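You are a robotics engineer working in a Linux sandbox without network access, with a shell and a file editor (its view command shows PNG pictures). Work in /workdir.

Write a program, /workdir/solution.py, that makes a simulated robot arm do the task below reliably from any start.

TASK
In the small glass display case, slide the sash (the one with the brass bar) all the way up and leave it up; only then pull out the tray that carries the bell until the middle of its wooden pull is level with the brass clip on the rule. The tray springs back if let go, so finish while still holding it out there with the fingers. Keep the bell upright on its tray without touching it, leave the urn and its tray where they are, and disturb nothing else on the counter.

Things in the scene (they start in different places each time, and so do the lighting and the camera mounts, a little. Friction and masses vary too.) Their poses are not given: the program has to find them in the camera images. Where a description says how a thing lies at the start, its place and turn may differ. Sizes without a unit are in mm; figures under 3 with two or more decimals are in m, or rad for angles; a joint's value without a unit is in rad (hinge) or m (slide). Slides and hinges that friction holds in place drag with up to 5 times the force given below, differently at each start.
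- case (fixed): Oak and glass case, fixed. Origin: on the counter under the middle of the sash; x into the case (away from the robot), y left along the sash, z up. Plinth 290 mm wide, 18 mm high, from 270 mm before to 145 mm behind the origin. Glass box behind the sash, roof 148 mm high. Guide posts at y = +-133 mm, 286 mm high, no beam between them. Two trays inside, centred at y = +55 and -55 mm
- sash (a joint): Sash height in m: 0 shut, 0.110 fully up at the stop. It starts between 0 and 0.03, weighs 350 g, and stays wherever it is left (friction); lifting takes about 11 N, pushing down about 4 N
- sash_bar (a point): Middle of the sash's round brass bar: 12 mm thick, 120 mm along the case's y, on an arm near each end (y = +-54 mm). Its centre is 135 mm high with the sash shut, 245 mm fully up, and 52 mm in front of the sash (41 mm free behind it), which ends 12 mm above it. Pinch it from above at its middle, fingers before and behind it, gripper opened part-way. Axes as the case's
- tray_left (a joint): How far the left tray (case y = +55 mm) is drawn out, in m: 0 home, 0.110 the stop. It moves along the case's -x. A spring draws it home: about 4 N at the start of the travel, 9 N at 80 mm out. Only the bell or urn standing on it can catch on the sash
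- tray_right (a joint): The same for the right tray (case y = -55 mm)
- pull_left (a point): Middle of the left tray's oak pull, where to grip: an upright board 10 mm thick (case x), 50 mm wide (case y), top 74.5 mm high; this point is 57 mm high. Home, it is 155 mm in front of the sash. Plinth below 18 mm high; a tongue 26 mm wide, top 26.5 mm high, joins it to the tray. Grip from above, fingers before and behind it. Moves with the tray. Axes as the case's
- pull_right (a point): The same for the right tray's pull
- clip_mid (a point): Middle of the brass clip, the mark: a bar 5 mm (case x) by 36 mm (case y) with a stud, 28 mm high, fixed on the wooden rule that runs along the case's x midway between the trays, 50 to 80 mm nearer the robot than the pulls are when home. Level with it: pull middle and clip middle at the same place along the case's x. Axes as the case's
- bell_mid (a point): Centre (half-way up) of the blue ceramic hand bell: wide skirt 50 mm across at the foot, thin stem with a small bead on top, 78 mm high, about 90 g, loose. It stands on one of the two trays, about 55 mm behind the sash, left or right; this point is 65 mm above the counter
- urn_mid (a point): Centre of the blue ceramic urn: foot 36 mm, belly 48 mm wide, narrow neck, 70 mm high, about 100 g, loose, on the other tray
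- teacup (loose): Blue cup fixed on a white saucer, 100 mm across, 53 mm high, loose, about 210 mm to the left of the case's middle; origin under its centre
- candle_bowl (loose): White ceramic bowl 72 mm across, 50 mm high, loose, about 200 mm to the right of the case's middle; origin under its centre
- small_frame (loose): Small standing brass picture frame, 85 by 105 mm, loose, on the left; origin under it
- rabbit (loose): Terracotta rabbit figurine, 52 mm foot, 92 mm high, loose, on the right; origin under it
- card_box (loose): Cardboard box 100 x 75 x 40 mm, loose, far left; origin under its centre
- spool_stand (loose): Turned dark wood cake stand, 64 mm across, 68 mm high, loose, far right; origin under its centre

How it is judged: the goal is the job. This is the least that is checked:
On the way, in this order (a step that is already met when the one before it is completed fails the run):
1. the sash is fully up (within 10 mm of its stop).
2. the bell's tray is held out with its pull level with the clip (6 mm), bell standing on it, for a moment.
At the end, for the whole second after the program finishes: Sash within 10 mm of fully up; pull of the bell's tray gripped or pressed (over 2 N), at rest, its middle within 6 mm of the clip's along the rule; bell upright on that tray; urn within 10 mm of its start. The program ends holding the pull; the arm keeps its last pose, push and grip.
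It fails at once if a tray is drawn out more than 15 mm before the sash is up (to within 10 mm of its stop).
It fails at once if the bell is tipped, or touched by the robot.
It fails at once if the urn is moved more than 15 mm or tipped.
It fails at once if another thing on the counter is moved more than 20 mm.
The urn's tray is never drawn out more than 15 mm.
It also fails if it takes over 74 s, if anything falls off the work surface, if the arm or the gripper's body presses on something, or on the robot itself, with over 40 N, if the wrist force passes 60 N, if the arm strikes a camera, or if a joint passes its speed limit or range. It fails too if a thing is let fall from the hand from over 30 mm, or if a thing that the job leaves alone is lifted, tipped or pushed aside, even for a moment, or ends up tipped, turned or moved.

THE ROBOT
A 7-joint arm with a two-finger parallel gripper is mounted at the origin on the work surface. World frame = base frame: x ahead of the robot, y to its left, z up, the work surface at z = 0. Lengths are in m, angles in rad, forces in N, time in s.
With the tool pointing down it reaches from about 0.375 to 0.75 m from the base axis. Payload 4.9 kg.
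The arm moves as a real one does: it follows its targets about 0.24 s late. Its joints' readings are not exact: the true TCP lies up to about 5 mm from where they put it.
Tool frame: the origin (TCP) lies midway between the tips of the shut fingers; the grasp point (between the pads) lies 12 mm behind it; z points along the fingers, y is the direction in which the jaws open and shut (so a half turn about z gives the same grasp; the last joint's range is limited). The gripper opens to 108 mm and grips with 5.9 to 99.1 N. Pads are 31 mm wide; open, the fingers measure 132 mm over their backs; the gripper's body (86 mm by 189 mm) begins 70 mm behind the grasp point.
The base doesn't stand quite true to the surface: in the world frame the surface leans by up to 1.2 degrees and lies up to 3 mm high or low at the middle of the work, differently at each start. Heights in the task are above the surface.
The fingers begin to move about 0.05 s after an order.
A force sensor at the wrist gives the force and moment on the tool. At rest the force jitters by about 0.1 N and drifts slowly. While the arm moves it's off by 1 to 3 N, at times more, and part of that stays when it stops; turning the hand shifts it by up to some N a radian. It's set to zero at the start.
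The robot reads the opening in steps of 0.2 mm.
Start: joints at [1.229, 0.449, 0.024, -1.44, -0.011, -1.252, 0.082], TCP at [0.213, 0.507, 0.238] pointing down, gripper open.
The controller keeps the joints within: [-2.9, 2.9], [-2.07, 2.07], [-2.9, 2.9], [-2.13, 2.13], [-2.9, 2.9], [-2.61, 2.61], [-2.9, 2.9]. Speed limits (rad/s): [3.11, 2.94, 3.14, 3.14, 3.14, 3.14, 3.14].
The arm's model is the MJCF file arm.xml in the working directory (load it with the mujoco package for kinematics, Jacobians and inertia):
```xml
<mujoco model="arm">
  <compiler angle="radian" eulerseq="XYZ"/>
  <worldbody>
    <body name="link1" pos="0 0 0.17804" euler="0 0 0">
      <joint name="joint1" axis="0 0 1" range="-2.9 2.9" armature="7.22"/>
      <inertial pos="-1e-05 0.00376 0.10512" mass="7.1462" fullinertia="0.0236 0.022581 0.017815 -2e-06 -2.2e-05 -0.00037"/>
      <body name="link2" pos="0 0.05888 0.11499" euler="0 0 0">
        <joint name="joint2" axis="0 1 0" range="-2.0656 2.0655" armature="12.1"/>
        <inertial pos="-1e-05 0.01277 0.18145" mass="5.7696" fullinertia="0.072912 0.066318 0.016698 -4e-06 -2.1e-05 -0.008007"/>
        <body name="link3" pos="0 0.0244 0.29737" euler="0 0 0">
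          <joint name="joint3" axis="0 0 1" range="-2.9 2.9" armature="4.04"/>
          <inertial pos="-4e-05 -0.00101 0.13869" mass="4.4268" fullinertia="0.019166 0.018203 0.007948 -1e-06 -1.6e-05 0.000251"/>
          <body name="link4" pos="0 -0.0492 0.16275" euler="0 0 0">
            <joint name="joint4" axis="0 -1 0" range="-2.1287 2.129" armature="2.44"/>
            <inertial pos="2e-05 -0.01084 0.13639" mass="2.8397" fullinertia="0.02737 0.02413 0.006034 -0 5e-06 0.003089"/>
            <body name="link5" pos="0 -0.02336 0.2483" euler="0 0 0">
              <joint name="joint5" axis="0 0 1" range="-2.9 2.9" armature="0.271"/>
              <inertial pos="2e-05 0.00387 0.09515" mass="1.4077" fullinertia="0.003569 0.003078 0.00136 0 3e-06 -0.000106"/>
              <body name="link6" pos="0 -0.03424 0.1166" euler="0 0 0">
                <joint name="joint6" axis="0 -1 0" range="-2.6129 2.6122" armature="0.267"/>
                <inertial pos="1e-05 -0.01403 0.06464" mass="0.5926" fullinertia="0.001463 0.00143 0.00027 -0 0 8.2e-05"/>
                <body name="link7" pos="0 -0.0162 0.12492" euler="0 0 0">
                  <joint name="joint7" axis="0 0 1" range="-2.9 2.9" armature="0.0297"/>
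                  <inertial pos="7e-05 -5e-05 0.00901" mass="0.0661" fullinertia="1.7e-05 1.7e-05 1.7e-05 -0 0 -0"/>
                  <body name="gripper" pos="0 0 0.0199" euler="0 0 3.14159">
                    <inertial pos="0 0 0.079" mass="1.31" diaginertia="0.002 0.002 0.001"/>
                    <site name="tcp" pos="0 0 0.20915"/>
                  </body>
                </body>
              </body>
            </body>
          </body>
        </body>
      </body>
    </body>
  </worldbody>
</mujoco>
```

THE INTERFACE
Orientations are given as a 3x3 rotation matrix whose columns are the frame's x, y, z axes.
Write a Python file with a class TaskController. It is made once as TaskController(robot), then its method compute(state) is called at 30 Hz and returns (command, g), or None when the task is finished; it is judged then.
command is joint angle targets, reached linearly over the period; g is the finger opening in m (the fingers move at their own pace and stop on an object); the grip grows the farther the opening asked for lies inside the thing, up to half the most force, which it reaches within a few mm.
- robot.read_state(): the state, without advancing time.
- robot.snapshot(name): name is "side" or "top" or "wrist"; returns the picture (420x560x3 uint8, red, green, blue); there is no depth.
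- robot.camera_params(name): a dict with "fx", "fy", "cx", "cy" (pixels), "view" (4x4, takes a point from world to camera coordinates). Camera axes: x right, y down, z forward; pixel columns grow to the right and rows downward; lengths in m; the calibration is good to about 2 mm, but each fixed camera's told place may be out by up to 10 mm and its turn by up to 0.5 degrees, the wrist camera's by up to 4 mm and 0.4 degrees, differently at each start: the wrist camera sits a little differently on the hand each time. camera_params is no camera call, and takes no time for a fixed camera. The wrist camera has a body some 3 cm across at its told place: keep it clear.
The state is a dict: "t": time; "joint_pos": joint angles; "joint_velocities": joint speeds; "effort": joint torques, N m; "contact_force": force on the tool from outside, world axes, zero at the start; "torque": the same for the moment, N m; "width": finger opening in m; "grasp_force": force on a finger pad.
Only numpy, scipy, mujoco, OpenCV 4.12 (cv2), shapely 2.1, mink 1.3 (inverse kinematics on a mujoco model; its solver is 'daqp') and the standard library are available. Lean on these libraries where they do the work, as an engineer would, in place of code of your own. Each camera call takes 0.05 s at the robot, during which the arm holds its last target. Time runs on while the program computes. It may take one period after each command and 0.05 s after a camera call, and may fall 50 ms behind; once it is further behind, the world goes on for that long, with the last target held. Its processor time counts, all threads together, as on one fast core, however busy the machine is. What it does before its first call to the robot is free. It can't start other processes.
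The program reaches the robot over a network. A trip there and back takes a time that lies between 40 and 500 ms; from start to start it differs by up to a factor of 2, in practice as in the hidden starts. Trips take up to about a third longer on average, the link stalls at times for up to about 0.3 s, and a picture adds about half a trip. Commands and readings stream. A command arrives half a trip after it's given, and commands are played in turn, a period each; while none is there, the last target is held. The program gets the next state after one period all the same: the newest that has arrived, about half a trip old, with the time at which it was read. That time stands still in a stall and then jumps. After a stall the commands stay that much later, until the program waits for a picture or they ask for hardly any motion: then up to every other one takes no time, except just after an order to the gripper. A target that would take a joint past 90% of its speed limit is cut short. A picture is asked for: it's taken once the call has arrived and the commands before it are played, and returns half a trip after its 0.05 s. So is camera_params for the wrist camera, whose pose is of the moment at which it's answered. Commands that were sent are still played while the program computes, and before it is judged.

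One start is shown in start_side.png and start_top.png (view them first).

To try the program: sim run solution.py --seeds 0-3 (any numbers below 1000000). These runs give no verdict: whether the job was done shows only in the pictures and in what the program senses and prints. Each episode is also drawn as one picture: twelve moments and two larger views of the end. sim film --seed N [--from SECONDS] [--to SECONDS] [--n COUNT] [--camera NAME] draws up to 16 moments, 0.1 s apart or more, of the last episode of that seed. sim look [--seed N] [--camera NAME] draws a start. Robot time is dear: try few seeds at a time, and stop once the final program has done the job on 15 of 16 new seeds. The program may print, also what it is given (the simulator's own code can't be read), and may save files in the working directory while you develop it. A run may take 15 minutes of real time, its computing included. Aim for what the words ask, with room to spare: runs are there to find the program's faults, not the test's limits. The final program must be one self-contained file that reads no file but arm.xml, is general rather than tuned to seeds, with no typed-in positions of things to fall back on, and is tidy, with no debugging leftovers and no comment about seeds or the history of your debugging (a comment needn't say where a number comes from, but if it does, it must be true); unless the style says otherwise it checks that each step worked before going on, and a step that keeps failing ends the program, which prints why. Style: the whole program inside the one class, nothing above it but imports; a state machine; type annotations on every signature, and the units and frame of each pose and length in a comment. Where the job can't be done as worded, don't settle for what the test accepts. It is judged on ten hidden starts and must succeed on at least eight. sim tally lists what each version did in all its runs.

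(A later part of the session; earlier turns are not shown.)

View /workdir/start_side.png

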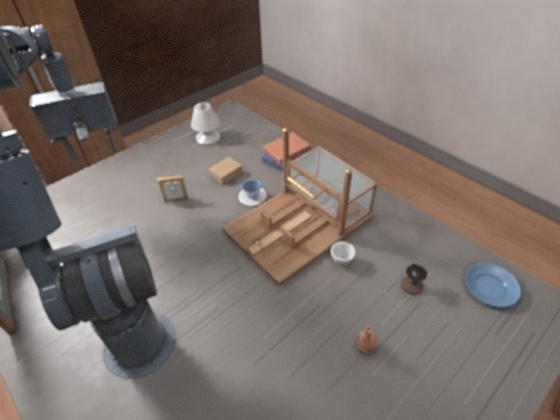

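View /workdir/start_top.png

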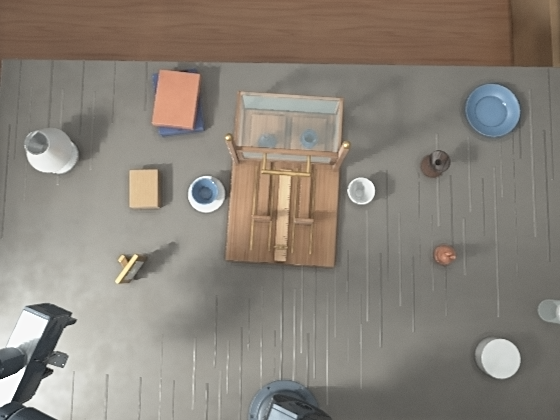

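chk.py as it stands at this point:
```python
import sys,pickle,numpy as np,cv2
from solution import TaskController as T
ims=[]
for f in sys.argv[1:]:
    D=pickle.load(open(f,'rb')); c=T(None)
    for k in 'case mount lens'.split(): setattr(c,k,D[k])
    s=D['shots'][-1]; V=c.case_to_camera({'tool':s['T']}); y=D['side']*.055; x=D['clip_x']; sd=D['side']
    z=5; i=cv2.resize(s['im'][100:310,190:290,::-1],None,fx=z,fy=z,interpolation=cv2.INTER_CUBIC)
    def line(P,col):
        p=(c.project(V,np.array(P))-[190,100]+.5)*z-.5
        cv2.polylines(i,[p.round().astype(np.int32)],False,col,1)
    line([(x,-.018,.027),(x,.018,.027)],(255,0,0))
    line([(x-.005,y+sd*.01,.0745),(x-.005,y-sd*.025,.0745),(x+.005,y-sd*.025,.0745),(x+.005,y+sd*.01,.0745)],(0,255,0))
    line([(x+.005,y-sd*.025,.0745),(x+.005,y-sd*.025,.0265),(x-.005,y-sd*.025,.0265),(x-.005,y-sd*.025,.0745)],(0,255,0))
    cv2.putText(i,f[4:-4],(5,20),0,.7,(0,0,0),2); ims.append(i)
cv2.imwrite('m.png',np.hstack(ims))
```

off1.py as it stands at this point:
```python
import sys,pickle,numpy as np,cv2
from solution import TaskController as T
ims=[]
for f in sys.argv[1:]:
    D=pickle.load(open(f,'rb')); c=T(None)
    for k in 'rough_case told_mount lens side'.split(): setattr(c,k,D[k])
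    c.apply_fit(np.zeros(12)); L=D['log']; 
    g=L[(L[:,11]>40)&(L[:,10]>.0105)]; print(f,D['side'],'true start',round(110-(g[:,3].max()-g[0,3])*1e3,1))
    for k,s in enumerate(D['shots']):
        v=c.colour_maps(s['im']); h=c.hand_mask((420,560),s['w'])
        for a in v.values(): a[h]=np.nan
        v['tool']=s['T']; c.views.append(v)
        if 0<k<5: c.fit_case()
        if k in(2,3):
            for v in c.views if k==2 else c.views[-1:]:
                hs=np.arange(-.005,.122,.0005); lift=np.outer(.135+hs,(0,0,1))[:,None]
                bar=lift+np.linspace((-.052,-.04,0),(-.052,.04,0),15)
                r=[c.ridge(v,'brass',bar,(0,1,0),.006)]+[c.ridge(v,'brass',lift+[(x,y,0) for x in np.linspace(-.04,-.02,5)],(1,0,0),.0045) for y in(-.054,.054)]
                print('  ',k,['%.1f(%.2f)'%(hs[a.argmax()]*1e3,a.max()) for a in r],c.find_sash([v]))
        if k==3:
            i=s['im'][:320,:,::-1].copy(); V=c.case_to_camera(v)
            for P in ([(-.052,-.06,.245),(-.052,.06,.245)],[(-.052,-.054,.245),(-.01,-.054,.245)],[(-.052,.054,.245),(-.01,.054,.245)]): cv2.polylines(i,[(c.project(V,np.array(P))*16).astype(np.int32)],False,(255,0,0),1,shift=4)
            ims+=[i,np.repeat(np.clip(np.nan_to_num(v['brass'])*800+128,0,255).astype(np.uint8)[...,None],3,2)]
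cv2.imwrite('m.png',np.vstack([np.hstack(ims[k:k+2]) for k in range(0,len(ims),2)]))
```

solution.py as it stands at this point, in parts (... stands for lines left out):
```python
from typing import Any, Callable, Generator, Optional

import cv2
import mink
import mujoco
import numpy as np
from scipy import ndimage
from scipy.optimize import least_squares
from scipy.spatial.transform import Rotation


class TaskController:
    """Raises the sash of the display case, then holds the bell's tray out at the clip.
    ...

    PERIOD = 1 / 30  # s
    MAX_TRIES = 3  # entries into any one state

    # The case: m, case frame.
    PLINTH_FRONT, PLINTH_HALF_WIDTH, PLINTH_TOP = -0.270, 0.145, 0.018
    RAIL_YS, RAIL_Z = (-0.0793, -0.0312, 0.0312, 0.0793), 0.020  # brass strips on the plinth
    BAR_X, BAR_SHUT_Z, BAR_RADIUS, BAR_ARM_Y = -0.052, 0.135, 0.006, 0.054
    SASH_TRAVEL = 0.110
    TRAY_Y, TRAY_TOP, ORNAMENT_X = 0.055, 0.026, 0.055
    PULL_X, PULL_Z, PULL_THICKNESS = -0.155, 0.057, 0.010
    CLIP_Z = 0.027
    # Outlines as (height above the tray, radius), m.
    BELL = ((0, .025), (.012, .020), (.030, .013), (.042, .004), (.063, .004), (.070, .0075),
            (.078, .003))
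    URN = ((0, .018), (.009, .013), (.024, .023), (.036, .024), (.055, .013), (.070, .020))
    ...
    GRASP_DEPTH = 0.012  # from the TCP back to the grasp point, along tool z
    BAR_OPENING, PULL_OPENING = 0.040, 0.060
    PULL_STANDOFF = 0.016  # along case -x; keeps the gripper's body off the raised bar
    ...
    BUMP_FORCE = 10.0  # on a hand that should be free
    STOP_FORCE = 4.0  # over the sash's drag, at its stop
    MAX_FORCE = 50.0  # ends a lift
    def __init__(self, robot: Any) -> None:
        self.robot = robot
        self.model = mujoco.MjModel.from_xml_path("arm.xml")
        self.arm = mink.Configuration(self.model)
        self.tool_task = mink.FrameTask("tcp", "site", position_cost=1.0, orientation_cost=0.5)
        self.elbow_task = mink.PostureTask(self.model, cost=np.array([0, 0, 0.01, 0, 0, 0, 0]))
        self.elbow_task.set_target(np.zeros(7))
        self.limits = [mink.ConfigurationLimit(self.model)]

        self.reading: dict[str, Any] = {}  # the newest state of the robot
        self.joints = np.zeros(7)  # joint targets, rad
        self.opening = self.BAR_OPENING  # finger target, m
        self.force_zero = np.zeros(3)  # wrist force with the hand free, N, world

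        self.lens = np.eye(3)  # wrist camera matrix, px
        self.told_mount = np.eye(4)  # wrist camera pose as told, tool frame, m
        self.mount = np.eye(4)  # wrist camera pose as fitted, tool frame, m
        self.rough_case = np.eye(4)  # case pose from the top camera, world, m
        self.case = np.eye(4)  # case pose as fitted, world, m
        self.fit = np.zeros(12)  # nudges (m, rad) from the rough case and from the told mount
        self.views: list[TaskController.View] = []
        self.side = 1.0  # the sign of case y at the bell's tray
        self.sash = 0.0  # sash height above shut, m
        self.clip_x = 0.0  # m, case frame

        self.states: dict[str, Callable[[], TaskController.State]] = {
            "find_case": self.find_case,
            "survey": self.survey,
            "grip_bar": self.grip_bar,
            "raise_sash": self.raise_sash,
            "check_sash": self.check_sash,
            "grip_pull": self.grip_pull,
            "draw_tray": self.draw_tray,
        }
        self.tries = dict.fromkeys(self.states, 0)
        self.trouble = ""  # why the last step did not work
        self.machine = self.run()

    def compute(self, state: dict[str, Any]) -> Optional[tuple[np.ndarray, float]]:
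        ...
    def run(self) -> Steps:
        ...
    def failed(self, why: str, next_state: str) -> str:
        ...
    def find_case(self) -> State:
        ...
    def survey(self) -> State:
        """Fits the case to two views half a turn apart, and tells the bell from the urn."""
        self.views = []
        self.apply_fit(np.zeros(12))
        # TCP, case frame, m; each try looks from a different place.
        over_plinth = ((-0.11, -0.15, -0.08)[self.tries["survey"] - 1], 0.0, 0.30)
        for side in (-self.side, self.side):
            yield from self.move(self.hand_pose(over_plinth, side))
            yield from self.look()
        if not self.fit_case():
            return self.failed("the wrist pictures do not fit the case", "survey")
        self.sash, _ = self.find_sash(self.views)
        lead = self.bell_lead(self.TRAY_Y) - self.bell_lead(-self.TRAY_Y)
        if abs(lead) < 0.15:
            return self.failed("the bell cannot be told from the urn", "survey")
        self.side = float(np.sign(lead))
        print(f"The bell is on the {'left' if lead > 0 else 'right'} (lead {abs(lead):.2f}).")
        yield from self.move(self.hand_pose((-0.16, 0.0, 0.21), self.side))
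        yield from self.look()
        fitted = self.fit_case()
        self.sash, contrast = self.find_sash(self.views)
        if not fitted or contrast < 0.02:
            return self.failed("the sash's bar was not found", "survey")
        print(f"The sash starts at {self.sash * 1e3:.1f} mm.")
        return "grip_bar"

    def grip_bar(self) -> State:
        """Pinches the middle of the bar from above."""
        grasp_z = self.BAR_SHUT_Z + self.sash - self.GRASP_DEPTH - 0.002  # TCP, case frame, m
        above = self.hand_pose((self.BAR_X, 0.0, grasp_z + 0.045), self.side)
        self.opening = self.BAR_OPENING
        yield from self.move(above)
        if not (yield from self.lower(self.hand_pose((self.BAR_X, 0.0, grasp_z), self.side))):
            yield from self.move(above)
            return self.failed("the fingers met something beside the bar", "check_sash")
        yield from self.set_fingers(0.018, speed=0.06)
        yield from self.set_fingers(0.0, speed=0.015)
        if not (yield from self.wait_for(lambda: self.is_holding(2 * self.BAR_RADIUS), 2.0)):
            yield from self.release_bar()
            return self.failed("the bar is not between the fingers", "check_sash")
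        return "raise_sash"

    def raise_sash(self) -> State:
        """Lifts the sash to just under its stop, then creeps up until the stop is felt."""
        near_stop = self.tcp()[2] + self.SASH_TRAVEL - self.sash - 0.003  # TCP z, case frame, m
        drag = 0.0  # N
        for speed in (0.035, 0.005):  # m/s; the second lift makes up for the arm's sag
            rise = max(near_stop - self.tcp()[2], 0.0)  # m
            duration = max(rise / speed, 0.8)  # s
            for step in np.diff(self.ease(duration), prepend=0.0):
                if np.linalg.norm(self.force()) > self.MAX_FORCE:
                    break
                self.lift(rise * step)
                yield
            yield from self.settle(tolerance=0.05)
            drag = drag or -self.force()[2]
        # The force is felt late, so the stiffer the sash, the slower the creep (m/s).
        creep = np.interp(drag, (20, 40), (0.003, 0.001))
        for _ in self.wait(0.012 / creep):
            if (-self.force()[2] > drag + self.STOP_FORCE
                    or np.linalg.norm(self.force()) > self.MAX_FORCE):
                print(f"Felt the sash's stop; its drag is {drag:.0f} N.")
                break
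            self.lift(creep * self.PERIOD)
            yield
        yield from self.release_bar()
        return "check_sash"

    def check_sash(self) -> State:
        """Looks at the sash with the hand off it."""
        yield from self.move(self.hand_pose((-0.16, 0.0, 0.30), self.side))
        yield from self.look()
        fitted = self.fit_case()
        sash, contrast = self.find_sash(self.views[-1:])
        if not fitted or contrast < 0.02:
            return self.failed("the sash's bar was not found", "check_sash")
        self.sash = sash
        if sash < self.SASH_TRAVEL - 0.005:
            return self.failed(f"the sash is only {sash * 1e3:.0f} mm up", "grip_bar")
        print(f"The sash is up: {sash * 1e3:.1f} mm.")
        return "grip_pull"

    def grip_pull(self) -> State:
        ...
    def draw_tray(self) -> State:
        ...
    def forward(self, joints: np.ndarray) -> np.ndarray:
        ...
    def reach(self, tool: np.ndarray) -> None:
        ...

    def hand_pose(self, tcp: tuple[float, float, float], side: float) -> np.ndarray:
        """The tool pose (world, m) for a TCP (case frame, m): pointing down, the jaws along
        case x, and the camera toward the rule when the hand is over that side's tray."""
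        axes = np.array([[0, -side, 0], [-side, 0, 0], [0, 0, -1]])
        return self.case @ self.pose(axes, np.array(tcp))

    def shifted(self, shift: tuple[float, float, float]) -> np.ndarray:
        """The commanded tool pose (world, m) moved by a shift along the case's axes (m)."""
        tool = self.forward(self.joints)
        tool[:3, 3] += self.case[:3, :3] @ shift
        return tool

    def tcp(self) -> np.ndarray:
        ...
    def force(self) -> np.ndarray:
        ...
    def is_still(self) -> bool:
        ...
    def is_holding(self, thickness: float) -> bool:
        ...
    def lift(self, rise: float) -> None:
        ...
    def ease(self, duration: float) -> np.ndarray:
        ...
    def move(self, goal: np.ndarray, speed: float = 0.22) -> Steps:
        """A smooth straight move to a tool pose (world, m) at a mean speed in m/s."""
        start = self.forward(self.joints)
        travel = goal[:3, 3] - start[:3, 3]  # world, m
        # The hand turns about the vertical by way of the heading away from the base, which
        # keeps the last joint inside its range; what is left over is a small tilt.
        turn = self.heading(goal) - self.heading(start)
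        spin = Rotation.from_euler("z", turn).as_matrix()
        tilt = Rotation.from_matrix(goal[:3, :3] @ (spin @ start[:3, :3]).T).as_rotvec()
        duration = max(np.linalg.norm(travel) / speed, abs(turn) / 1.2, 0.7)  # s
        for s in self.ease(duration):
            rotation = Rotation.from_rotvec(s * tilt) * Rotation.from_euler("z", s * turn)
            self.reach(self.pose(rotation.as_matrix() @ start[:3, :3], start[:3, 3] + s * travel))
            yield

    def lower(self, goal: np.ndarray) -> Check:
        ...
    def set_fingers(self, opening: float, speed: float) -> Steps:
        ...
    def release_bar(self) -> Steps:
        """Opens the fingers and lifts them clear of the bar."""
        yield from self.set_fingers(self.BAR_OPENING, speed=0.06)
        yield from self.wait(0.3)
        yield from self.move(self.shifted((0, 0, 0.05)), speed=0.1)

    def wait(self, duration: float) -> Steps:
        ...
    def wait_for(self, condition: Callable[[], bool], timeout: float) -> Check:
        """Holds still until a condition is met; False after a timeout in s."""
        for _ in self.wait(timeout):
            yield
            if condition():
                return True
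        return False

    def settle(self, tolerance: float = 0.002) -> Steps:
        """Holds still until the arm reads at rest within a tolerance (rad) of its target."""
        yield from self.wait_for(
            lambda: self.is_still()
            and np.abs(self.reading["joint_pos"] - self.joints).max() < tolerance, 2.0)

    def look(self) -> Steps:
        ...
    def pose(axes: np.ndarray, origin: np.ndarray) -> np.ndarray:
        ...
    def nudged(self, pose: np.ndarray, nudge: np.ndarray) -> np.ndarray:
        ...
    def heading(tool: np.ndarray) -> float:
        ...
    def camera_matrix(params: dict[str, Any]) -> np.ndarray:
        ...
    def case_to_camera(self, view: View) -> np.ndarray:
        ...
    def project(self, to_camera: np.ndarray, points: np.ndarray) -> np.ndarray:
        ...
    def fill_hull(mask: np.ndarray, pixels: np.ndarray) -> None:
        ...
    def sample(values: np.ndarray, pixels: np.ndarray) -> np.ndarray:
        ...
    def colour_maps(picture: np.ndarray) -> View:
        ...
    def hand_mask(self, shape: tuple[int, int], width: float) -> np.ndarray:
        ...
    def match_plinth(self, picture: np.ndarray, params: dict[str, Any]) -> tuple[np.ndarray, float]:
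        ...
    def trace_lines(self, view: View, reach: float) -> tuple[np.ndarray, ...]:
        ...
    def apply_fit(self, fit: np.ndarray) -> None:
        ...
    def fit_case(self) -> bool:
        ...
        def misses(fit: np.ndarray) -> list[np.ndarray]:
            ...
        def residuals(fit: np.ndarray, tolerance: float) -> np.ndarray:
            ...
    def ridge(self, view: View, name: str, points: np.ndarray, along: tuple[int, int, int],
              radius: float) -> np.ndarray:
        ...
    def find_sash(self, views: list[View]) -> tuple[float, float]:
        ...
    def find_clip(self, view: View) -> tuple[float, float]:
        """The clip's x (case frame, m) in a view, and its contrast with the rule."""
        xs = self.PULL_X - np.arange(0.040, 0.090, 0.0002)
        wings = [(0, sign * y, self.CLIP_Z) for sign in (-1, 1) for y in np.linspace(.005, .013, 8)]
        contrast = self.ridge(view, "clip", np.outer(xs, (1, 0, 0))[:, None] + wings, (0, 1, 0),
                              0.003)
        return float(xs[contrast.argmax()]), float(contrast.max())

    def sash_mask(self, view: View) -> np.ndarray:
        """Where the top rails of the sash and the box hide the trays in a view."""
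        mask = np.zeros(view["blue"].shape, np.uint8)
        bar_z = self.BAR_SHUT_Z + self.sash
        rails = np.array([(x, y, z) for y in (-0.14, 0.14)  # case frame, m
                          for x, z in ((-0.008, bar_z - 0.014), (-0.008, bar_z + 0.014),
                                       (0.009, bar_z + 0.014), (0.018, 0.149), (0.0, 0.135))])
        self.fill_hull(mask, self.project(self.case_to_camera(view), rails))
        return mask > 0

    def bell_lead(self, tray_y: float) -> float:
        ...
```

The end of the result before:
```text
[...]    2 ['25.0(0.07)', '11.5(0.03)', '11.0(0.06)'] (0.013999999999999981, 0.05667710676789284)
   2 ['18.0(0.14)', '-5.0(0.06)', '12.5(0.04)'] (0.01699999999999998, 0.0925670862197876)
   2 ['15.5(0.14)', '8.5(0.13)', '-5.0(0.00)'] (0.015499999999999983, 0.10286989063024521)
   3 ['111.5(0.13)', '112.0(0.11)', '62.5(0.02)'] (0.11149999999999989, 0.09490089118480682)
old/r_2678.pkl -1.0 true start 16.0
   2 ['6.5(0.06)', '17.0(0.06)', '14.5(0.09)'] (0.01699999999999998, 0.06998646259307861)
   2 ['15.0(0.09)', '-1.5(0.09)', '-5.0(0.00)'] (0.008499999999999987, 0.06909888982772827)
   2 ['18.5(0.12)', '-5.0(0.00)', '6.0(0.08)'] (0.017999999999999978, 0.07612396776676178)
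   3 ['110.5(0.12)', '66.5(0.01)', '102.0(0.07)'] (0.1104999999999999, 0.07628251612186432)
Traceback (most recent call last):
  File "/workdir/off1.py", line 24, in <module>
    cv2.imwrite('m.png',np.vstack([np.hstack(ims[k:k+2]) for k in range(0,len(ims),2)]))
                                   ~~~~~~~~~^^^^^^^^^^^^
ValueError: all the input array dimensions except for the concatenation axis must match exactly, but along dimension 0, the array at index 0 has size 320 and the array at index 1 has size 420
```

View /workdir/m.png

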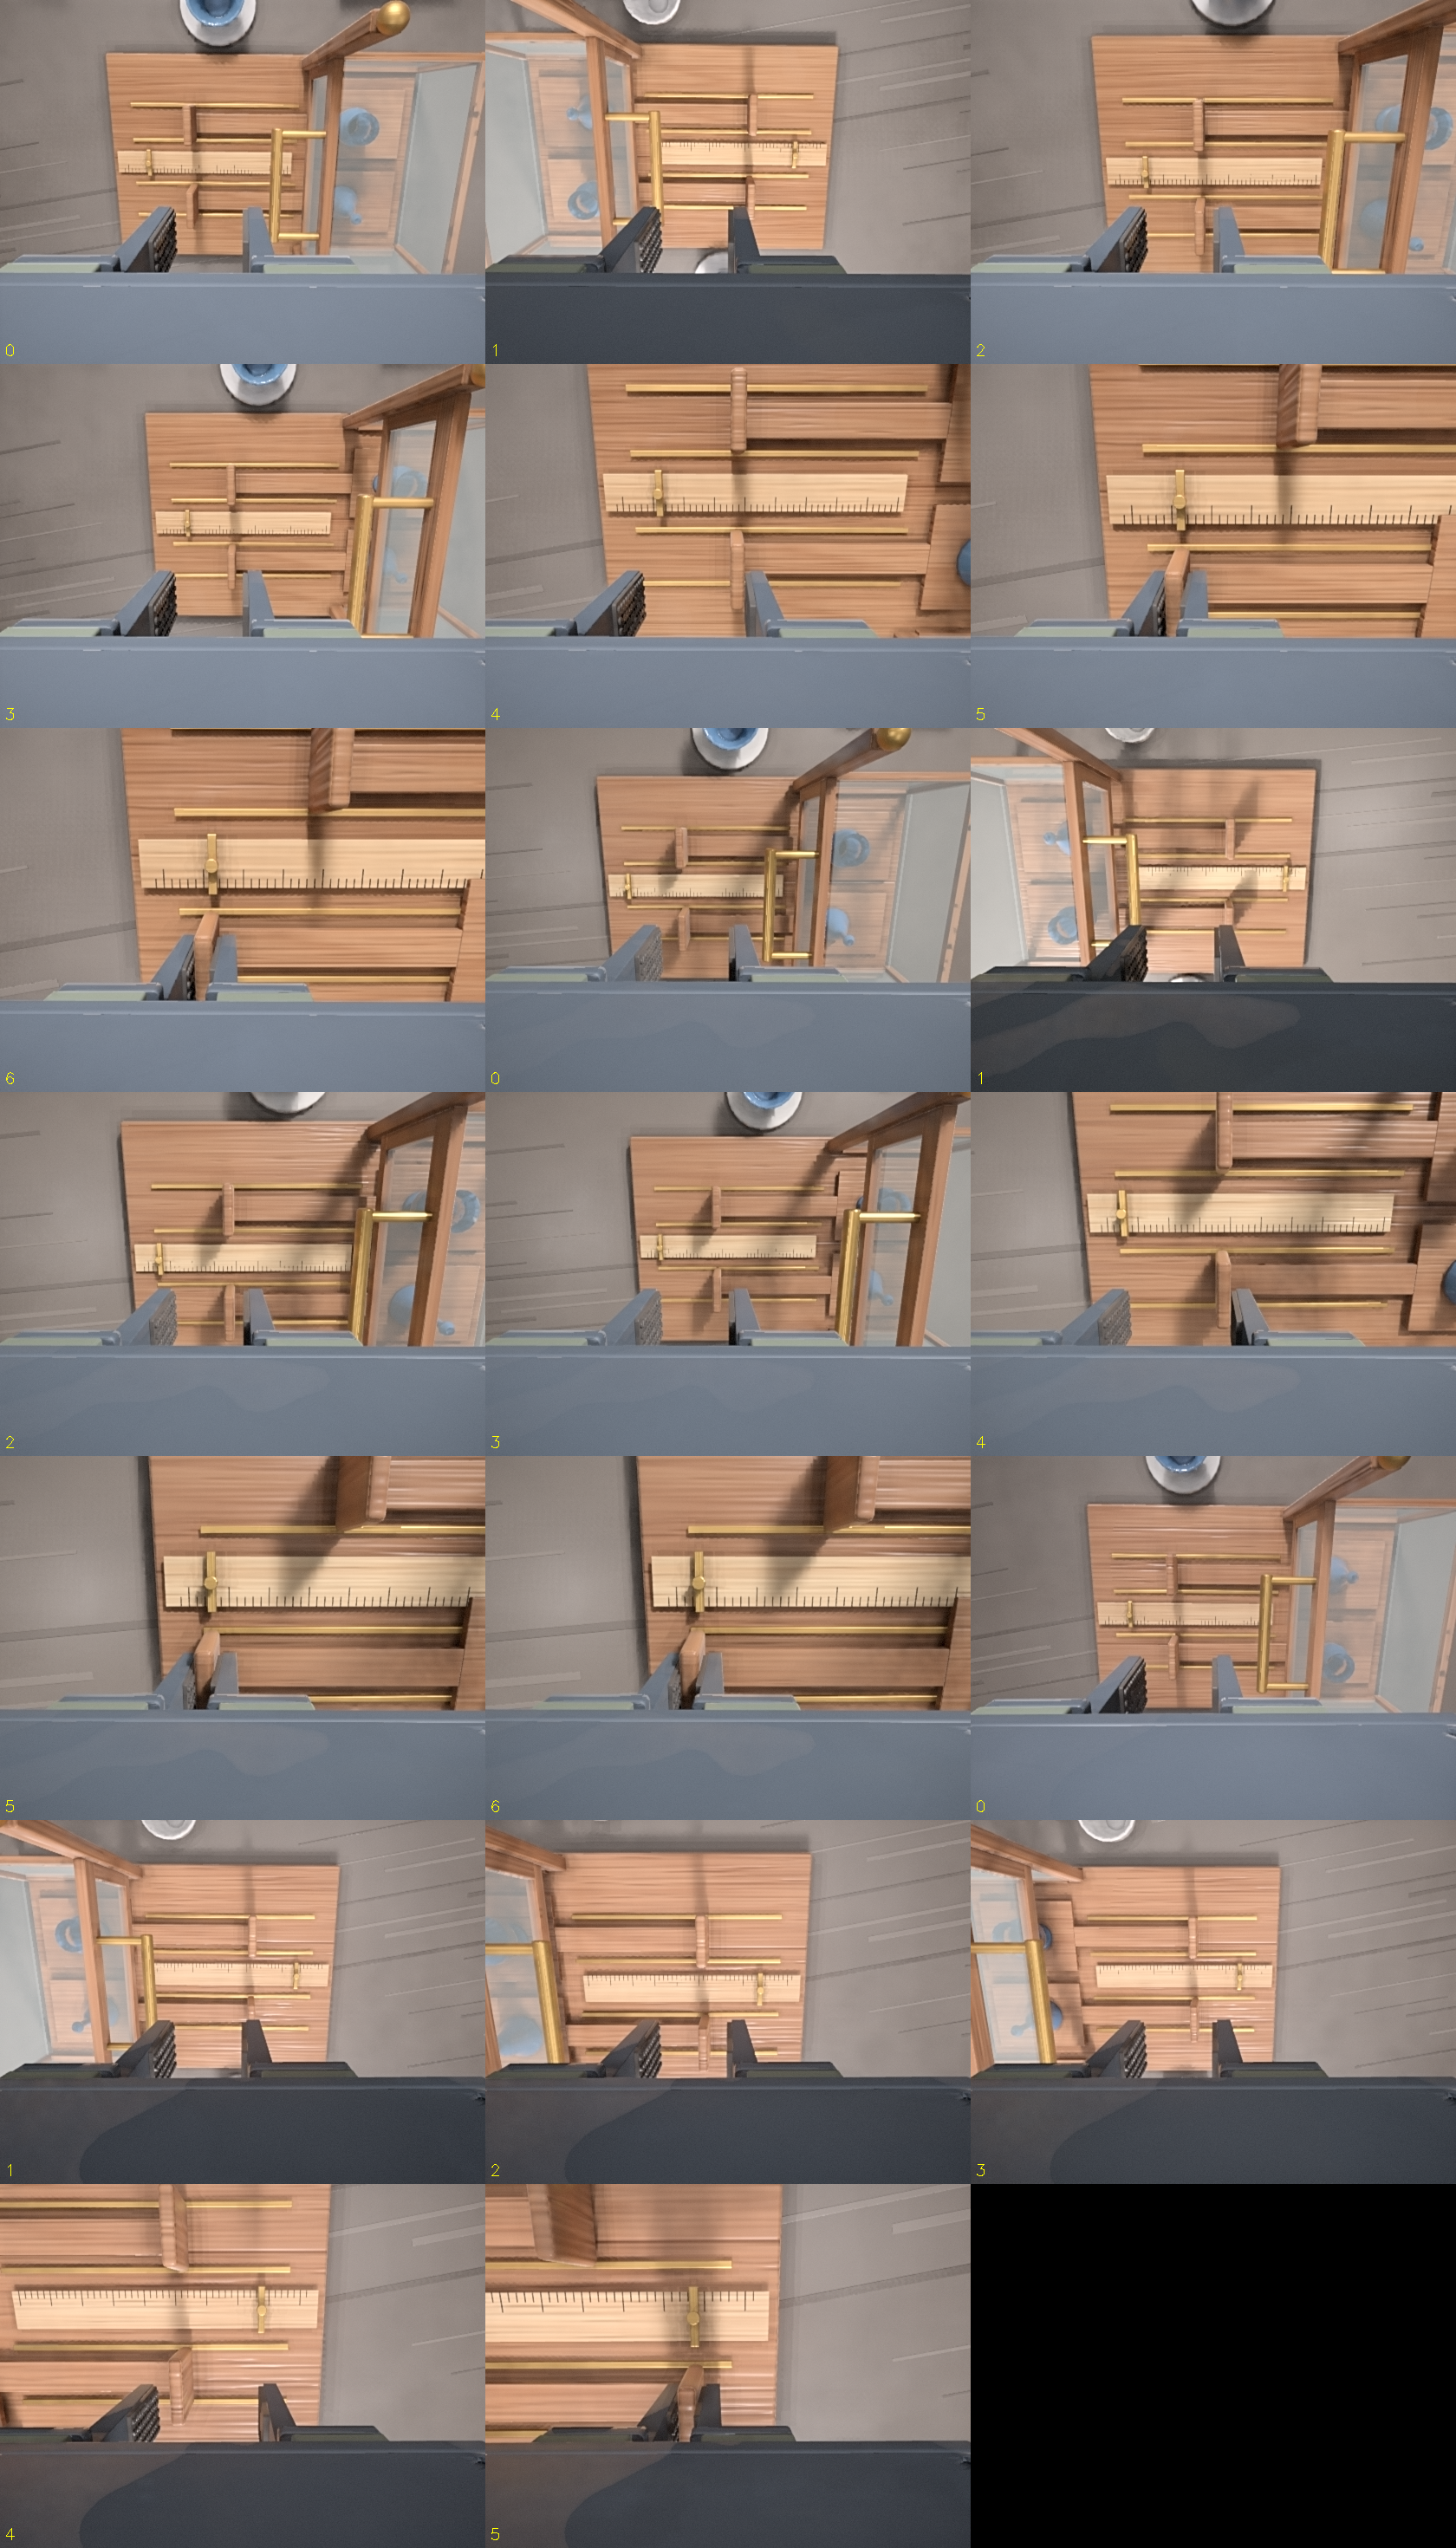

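```bash
cd /workdir; python - <<'E'
s=open('solution.py').read()
def rep(a,b):
    global s
    assert s.count(a)==1,a
    s=s.replace(a,b)
def between(a,b,new):
    global s
    i=s.index(a);j=s.index(b,i); s=s[:i]+new+s[j:]
rep("BAR_X, BAR_SHUT_Z, BAR_RADIUS, BAR_ARM_Y = -0.052, 0.135, 0.006, 0.054","BAR_X, BAR_SHUT_Z, BAR_RADIUS = -0.052, 0.135, 0.006")
rep("""        self.clip_x = 0.0""","""        self.drag = self.MAX_FORCE  # what it takes to slide the sash up, N, once measured
        self.felt_stop = False
        self.clip_x = 0.0""")
rep("""        yield from self.move(self.hand_pose((-0.16, 0.0, 0.21), self.side))
""","""        yield from self.move(self.sash_viewpoint(0.19))
""")
rep("self.sash, contrast = self.find_sash(self.views)","self.sash, contrast = self.find_sash(self.views[-1:])")
rep("self.move(self.hand_pose((-0.16, 0.0, 0.30), self.side))","self.move(self.sash_viewpoint(0.29))")
rep("if sash < self.SASH_TRAVEL - 0.005:","if sash < self.SASH_TRAVEL - (0.007 if self.felt_stop else 0.002):")
rep('''print(f"The sash is up: {sash * 1e3:.1f} mm.")''','''print(f"The sash is up at {sash * 1e3:.1f} mm; its drag was {self.drag:.0f} N and its "
              f"stop was {'felt' if self.felt_stop else 'not felt'}.")''')
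between("    def raise_sash","    def check_sash",'''    def raise_sash(self) -> State:
        """Lifts the sash, creeping over the last few mm, and lets go when the stop is felt."""
        start_z = self.tcp()[2]  # TCP, case frame, m
        stop_z = start_z + self.SASH_TRAVEL - self.sash  # TCP, case frame, m
        pulls = []  # while the sash slides freely, N
        self.felt_stop = False
        for tick, _ in enumerate(self.wait(20.0)):
            tcp, target = self.tcp(), self.in_case(self.joints)  # case frame, m
            pull = -self.force()[2]  # N
            near_stop = tcp[2] > stop_z - 0.008
            if pull > min(self.drag + self.STOP_FORCE * (1 if near_stop else 3), self.MAX_FORCE):
                self.felt_stop = near_stop
                break
            if target[2] > stop_z + 0.012:
                break
            if tcp[2] > start_z + 0.005 and not near_stop:
                pulls.append(pull)
                self.drag = float(np.median(pulls))
            # The stop is felt late, so the stiffer the sash, the slower the creep; m/s.
            creep = np.interp(self.drag, (20, 40), (0.0015, 0.0007))
            speed = min(max(2 * (stop_z - 0.004 - target[2]), creep), 0.04, 0.002 * tick)
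            # Sideways the target follows the hand, so that the arm does not fight the guides.
            self.reach(self.shifted(self.PERIOD * np.append(tcp[:2] - target[:2], speed)))
            yield
        self.reach(self.shifted(self.tcp() - self.in_case(self.joints)))  # stop straining
        yield from self.release_bar()
        return "check_sash"

''')
between("    def shifted","    def force",'''    def sash_viewpoint(self, height: float) -> np.ndarray:
        """The tool pose (world, m) at a TCP height (case frame, m) from which the camera sees
        the bar at enough of a slant to tell how high it is."""
        camera_x = self.BAR_X - 0.132  # case frame, m
        return self.hand_pose((camera_x + self.side * self.told_mount[1, 3], 0.0, height), self.side)

    def shifted(self, shift: ArrayLike) -> np.ndarray:
        """The commanded tool pose (world, m) moved by a shift along the case's axes (m)."""
        tool = self.forward(self.joints)
        tool[:3, 3] += self.case[:3, :3] @ shift
        return tool

    def in_case(self, joints: np.ndarray) -> np.ndarray:
        """The TCP (case frame, m) at these joint angles (rad)."""
        return np.linalg.solve(self.case, self.forward(joints)[:, 3])[:3]

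    def tcp(self) -> np.ndarray:
        """The TCP as last read, case frame, m."""
        return self.in_case(self.reading["joint_pos"])

''')
rep("from scipy import ndimage","from numpy.typing import ArrayLike\nfrom scipy import ndimage")
between("    def lift(","    def move(","")
rep('''        for s in self.ease(duration):
''','''        for u in np.linspace(0, 1, round(duration / self.PERIOD) + 1)[1:]:
            s = u ** 3 * (10 - 15 * u + 6 * u * u)  # minimum jerk
''')
rep('''        yield from self.set_fingers(self.BAR_OPENING, speed=0.06)
        yield from self.wait(0.3)
''','''        self.opening = self.BAR_OPENING
        yield from self.wait(0.8)
''')
between("    def settle","    def look",'''    def settle(self) -> Steps:
        """Holds still until the arm reads at rest at its target."""
        yield from self.wait_for(
            lambda: self.is_still() and np.abs(self.reading["joint_pos"] - self.joints).max() < 0.002,
            2.0)

''')
between("    def ridge","    def sash_mask",'''    def ridge(self, view: View, name: str, points: np.ndarray, radius: float) -> np.ndarray:
        """How far a rod of this radius (m) that lies along case y stands out in a colour map.
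        Each row of points (case frame, m) is a candidate for its axis."""
        to_camera = self.case_to_camera(view)
        across = np.cross(points - np.linalg.inv(to_camera)[:3, 3], (0, 1, 0))
        across *= radius / np.linalg.norm(across, axis=-1, keepdims=True)
        inside, outside = (
            np.mean([self.sample(view[name], self.project(to_camera, points + k * across))
                     for k in steps], axis=0)
            for steps in ((-0.8, -0.4, 0, 0.4, 0.8), (-1.7, -1.3, 1.3, 1.7)))
        return np.nan_to_num(inside - outside).mean(axis=1)

    def find_sash(self, views: list[View]) -> tuple[float, float]:
        """The sash height (m) at which its bar best fits some views, and the bar's contrast."""
        heights = np.arange(-0.005, self.SASH_TRAVEL + 0.012, 0.0005)
        bars = np.array([[(self.BAR_X, y, self.BAR_SHUT_Z + height)  # case frame, m
                          for y in np.linspace(-0.04, 0.04, 15)] for height in heights])
        contrast = np.mean([self.ridge(view, "brass", bars, self.BAR_RADIUS) for view in views],
                           axis=0)
        return float(heights[contrast.argmax()]), float(contrast.max())

    def find_clip(self, view: View) -> tuple[float, float]:
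        """The clip's x (case frame, m) in a view, and its contrast with the rule."""
        xs = self.PULL_X - np.arange(0.040, 0.090, 0.0002)
        ys = np.outer((-1, 1), np.linspace(0.005, 0.013, 8)).ravel()  # beside the stud
        clips = np.array([[(x, y, self.CLIP_Z) for y in ys] for x in xs])  # case frame, m
        contrast = self.ridge(view, "clip", clips, 0.003)
        return float(xs[contrast.argmax()]), float(contrast.max())

''')
open('solution.py','w').write(s)
E
cat > off2.py <<'E'
import sys,pickle,numpy as np,cv2
from solution import TaskController as T
for f in sys.argv[1:]:
    D=pickle.load(open(f,'rb')); c=T(None)
    for k in 'rough_case told_mount lens side'.split(): setattr(c,k,D[k])
    c.apply_fit(np.zeros(12)); L=D['log']; o=[]
    g=L[(L[:,11]>40)&(L[:,10]>.0105)]
    for k,s in enumerate(D['shots']):
        v=c.colour_maps(s['im']); h=c.hand_mask((420,560),s['w'])
        for a in v.values(): a[h]=np.nan
        v['tool']=s['T']; c.views.append(v)
        if 0<k<5:
            c.fit_case(); P,H,N=c.trace_lines(v,5); e=((c.project(c.case_to_camera(v),P)-H)*N).sum(1); o.append('fit %d/%d'%((abs(e)<2).sum(),len(e)))
        if k==1: c.sash=c.find_sash(c.views)[0]; o.append('s %.0f L%.2f R%.2f'%(c.sash*1e3,c.bell_lead(.055),c.bell_lead(-.055)))
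        if k in(2,3): a,b=c.find_sash([v]); o.append('bar %.1f(%.2f)'%(a*1e3,b))
        if k>3: a,b=c.find_clip(v); o.append('clip %.1f(%.3f)'%(a*1e3,b))
    print(f[-10:-4],'h0 %.1f'%(110-(g[:,3].max()-g[0,3])*1e3),*o,'rough',(c.fit[:3]*1e3).round(),'qmax',abs(L[:,16:23]).max(0)[[3,6]].round(2))
E
python off2.py d/r_*.pkl old/r_*.pkl; mv d/r_* old/; cat solution.py wrap.txt > dev.py; sim run dev.py --seeds 3-3;  sim run dev.py --seeds 6-8; python off2.py d/r_*.pkl;  python chk.py d/r_*.pkl
```

View /workdir/m.png

```text
_15154 h0 20.1 fit 157/157 s 20 L-0.18 R0.71 fit 110/110 bar 17.5(0.08) fit 122/122 bar 107.5(0.09) fit 80/80 clip -217.0(0.036) clip -217.2(0.042) clip -217.2(0.044) rough [-4. -7. -1.] qmax [1.98 1.87]
r_3816 h0 14.5 fit 148/156 s 18 L-0.11 R0.94 fit 112/112 bar 17.0(0.09) fit 134/134 bar 111.5(0.10) fit 79/79 clip -235.0(0.037) clip -234.8(0.046) clip -234.8(0.044) rough [ 5. -5. -3.] qmax [2.07 1.79]
r_8359 h0 27.5 fit 147/152 s 29 L0.58 R-0.13 fit 116/116 bar 28.0(0.08) fit 130/130 bar 110.0(0.08) fit 79/79 clip -217.2(0.039) clip -217.0(0.045) rough [12. -4. -2.] qmax [1.88 1.97]
_24331 h0 15.2 fit 152/152 s 21 L0.67 R-0.16 fit 115/115 bar 15.5(0.14) fit 127/127 bar 111.5(0.13) fit 76/76 clip -227.0(0.023) clip -225.6(0.027) clip -225.6(0.028) clip -225.6(0.027) rough [  9. -25.  -2.] qmax [1.96 1.72]
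r_2678 h0 16.0 fit 136/136 s 16 L-0.17 R0.67 fit 111/111 bar 18.5(0.12) fit 122/122 bar 110.5(0.12) fit 81/81 clip -210.4(0.038) clip -210.2(0.044) clip -210.2(0.044) clip -210.2(0.044) rough [-1. -7.  4.] qmax [1.93 1.97]
seed 3: ran (41.75 s, 0.12 s of it while the program computed)
  peaks (forces smoothed over 0.04 s; joint_speed as a share of its limit): {'wrist_N': 29.84, 'joint_speed': 0.69}
  printed:
    > find_case 0.0
    > survey 1.4
    The bell is on the right (lead 0.80).
    The sash starts at 19.5 mm.
    > grip_bar 13.3
    > raise_sash 18.4
    > check_sash 27.5
    The sash is up at 109.0 mm; its drag was 16 N and its stop was felt.
    > grip_pull 29.4
    > draw_tray 36.5
    Holding the tray 77.5 mm out, its pull 0.3 mm from the clip.
    d/r_1373.pkl
seed 3 drawn, picture: /workdir/pics/film_11_3.png
1 run
seed 6: ran (42.98 s, 0.12 s of it while the program computed)
  peaks (forces smoothed over 0.04 s; joint_speed as a share of its limit): {'wrist_N': 25.11, 'joint_speed': 0.69}
  printed:
    > find_case 0.0
    > survey 0.9
    The bell is on the right (lead 1.37).
    The sash starts at 9.0 mm.
    > grip_bar 12.2
    > raise_sash 17.2
    > check_sash 30.4
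    The sash is up at 114.0 mm; its drag was 16 N and its stop was felt.
    > grip_pull 32.2
    > draw_tray 39.0
    Holding the tray 49.0 mm out, its pull 0.8 mm from the clip.
    d/r_21415.pkl
seed 7: ran (40.8 s, 0.12 s of it while the program computed)
  peaks (forces smoothed over 0.04 s; joint_speed as a share of its limit): {'wrist_N': 23.97, 'joint_speed': 0.69}
  printed:
    > find_case 0.0
    > survey 1.3
    The bell is on the left (lead 0.64).
    The sash starts at 24.0 mm.
    > grip_bar 10.9
    > raise_sash 16.0
    > check_sash 25.1
    The sash is up at 109.0 mm; its drag was 16 N and its stop was felt.
    > grip_pull 27.0
    > draw_tray 34.0
    > draw_tray 37.4
    Holding the tray 71.0 mm out, its pull 0.0 mm from the clip.
    d/r_912.pkl
seed 8: ran (44.78 s, 0.12 s of it while the program computed)
  peaks (forces smoothed over 0.04 s; joint_speed as a share of its limit): {'wrist_N': 25.47, 'joint_speed': 0.7}
  printed:
    > find_case 0.0
    > survey 1.3
    The bell is on the right (lead 1.16).
    The sash starts at 19.0 mm.
    > grip_bar 12.8
    > raise_sash 17.8
    > check_sash 29.8
    The sash is up at 111.5 mm; its drag was 16 N and its stop was felt.
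    > grip_pull 31.6
    > draw_tray 38.6
    > draw_tray 41.4
    Holding the tray 54.6 mm out, its pull 0.0 mm from the clip.
    d/r_31547.pkl
seed 6 drawn, picture: /workdir/pics/film_14_6.png
seed 7 drawn, picture: /workdir/pics/film_14_7.png
seed 8 drawn, picture: /workdir/pics/film_14_8.png
3 run
r_1373 h0 19.1 fit 135/135 s 14 L-0.12 R0.68 fit 113/113 bar 19.5(0.06) fit 123/123 bar 109.0(0.06) fit 79/79 clip -233.0(0.049) clip -232.8(0.052) rough [ 2.  6. -0.] qmax [2.01 1.81]
_21415 h0 6.0 fit 136/136 s 9 L-0.16 R1.21 fit 113/113 bar 9.0(0.07) fit 122/122 bar 114.0(0.07) fit 80/80 clip -204.8(0.035) clip -204.8(0.043) rough [ 7. -0.  4.] qmax [2.05 1.8 ]
_31547 h0 17.5 fit 136/136 s 20 L-0.12 R1.04 fit 113/113 bar 19.0(0.06) fit 123/123 bar 111.5(0.07) fit 80/80 clip -209.6(0.049) clip -209.6(0.050) clip -209.6(0.050) rough [ 4. -2. -1.] qmax [1.9  1.77]
/r_912 h0 23.5 fit 136/136 s 18 L0.40 R-0.24 fit 115/115 bar 24.0(0.08) fit 129/129 bar 109.0(0.09) fit 81/81 clip -226.2(0.038) clip -226.0(0.042) clip -226.0(0.041) rough [ 4. -0.  2.] qmax [1.96 1.94]
```

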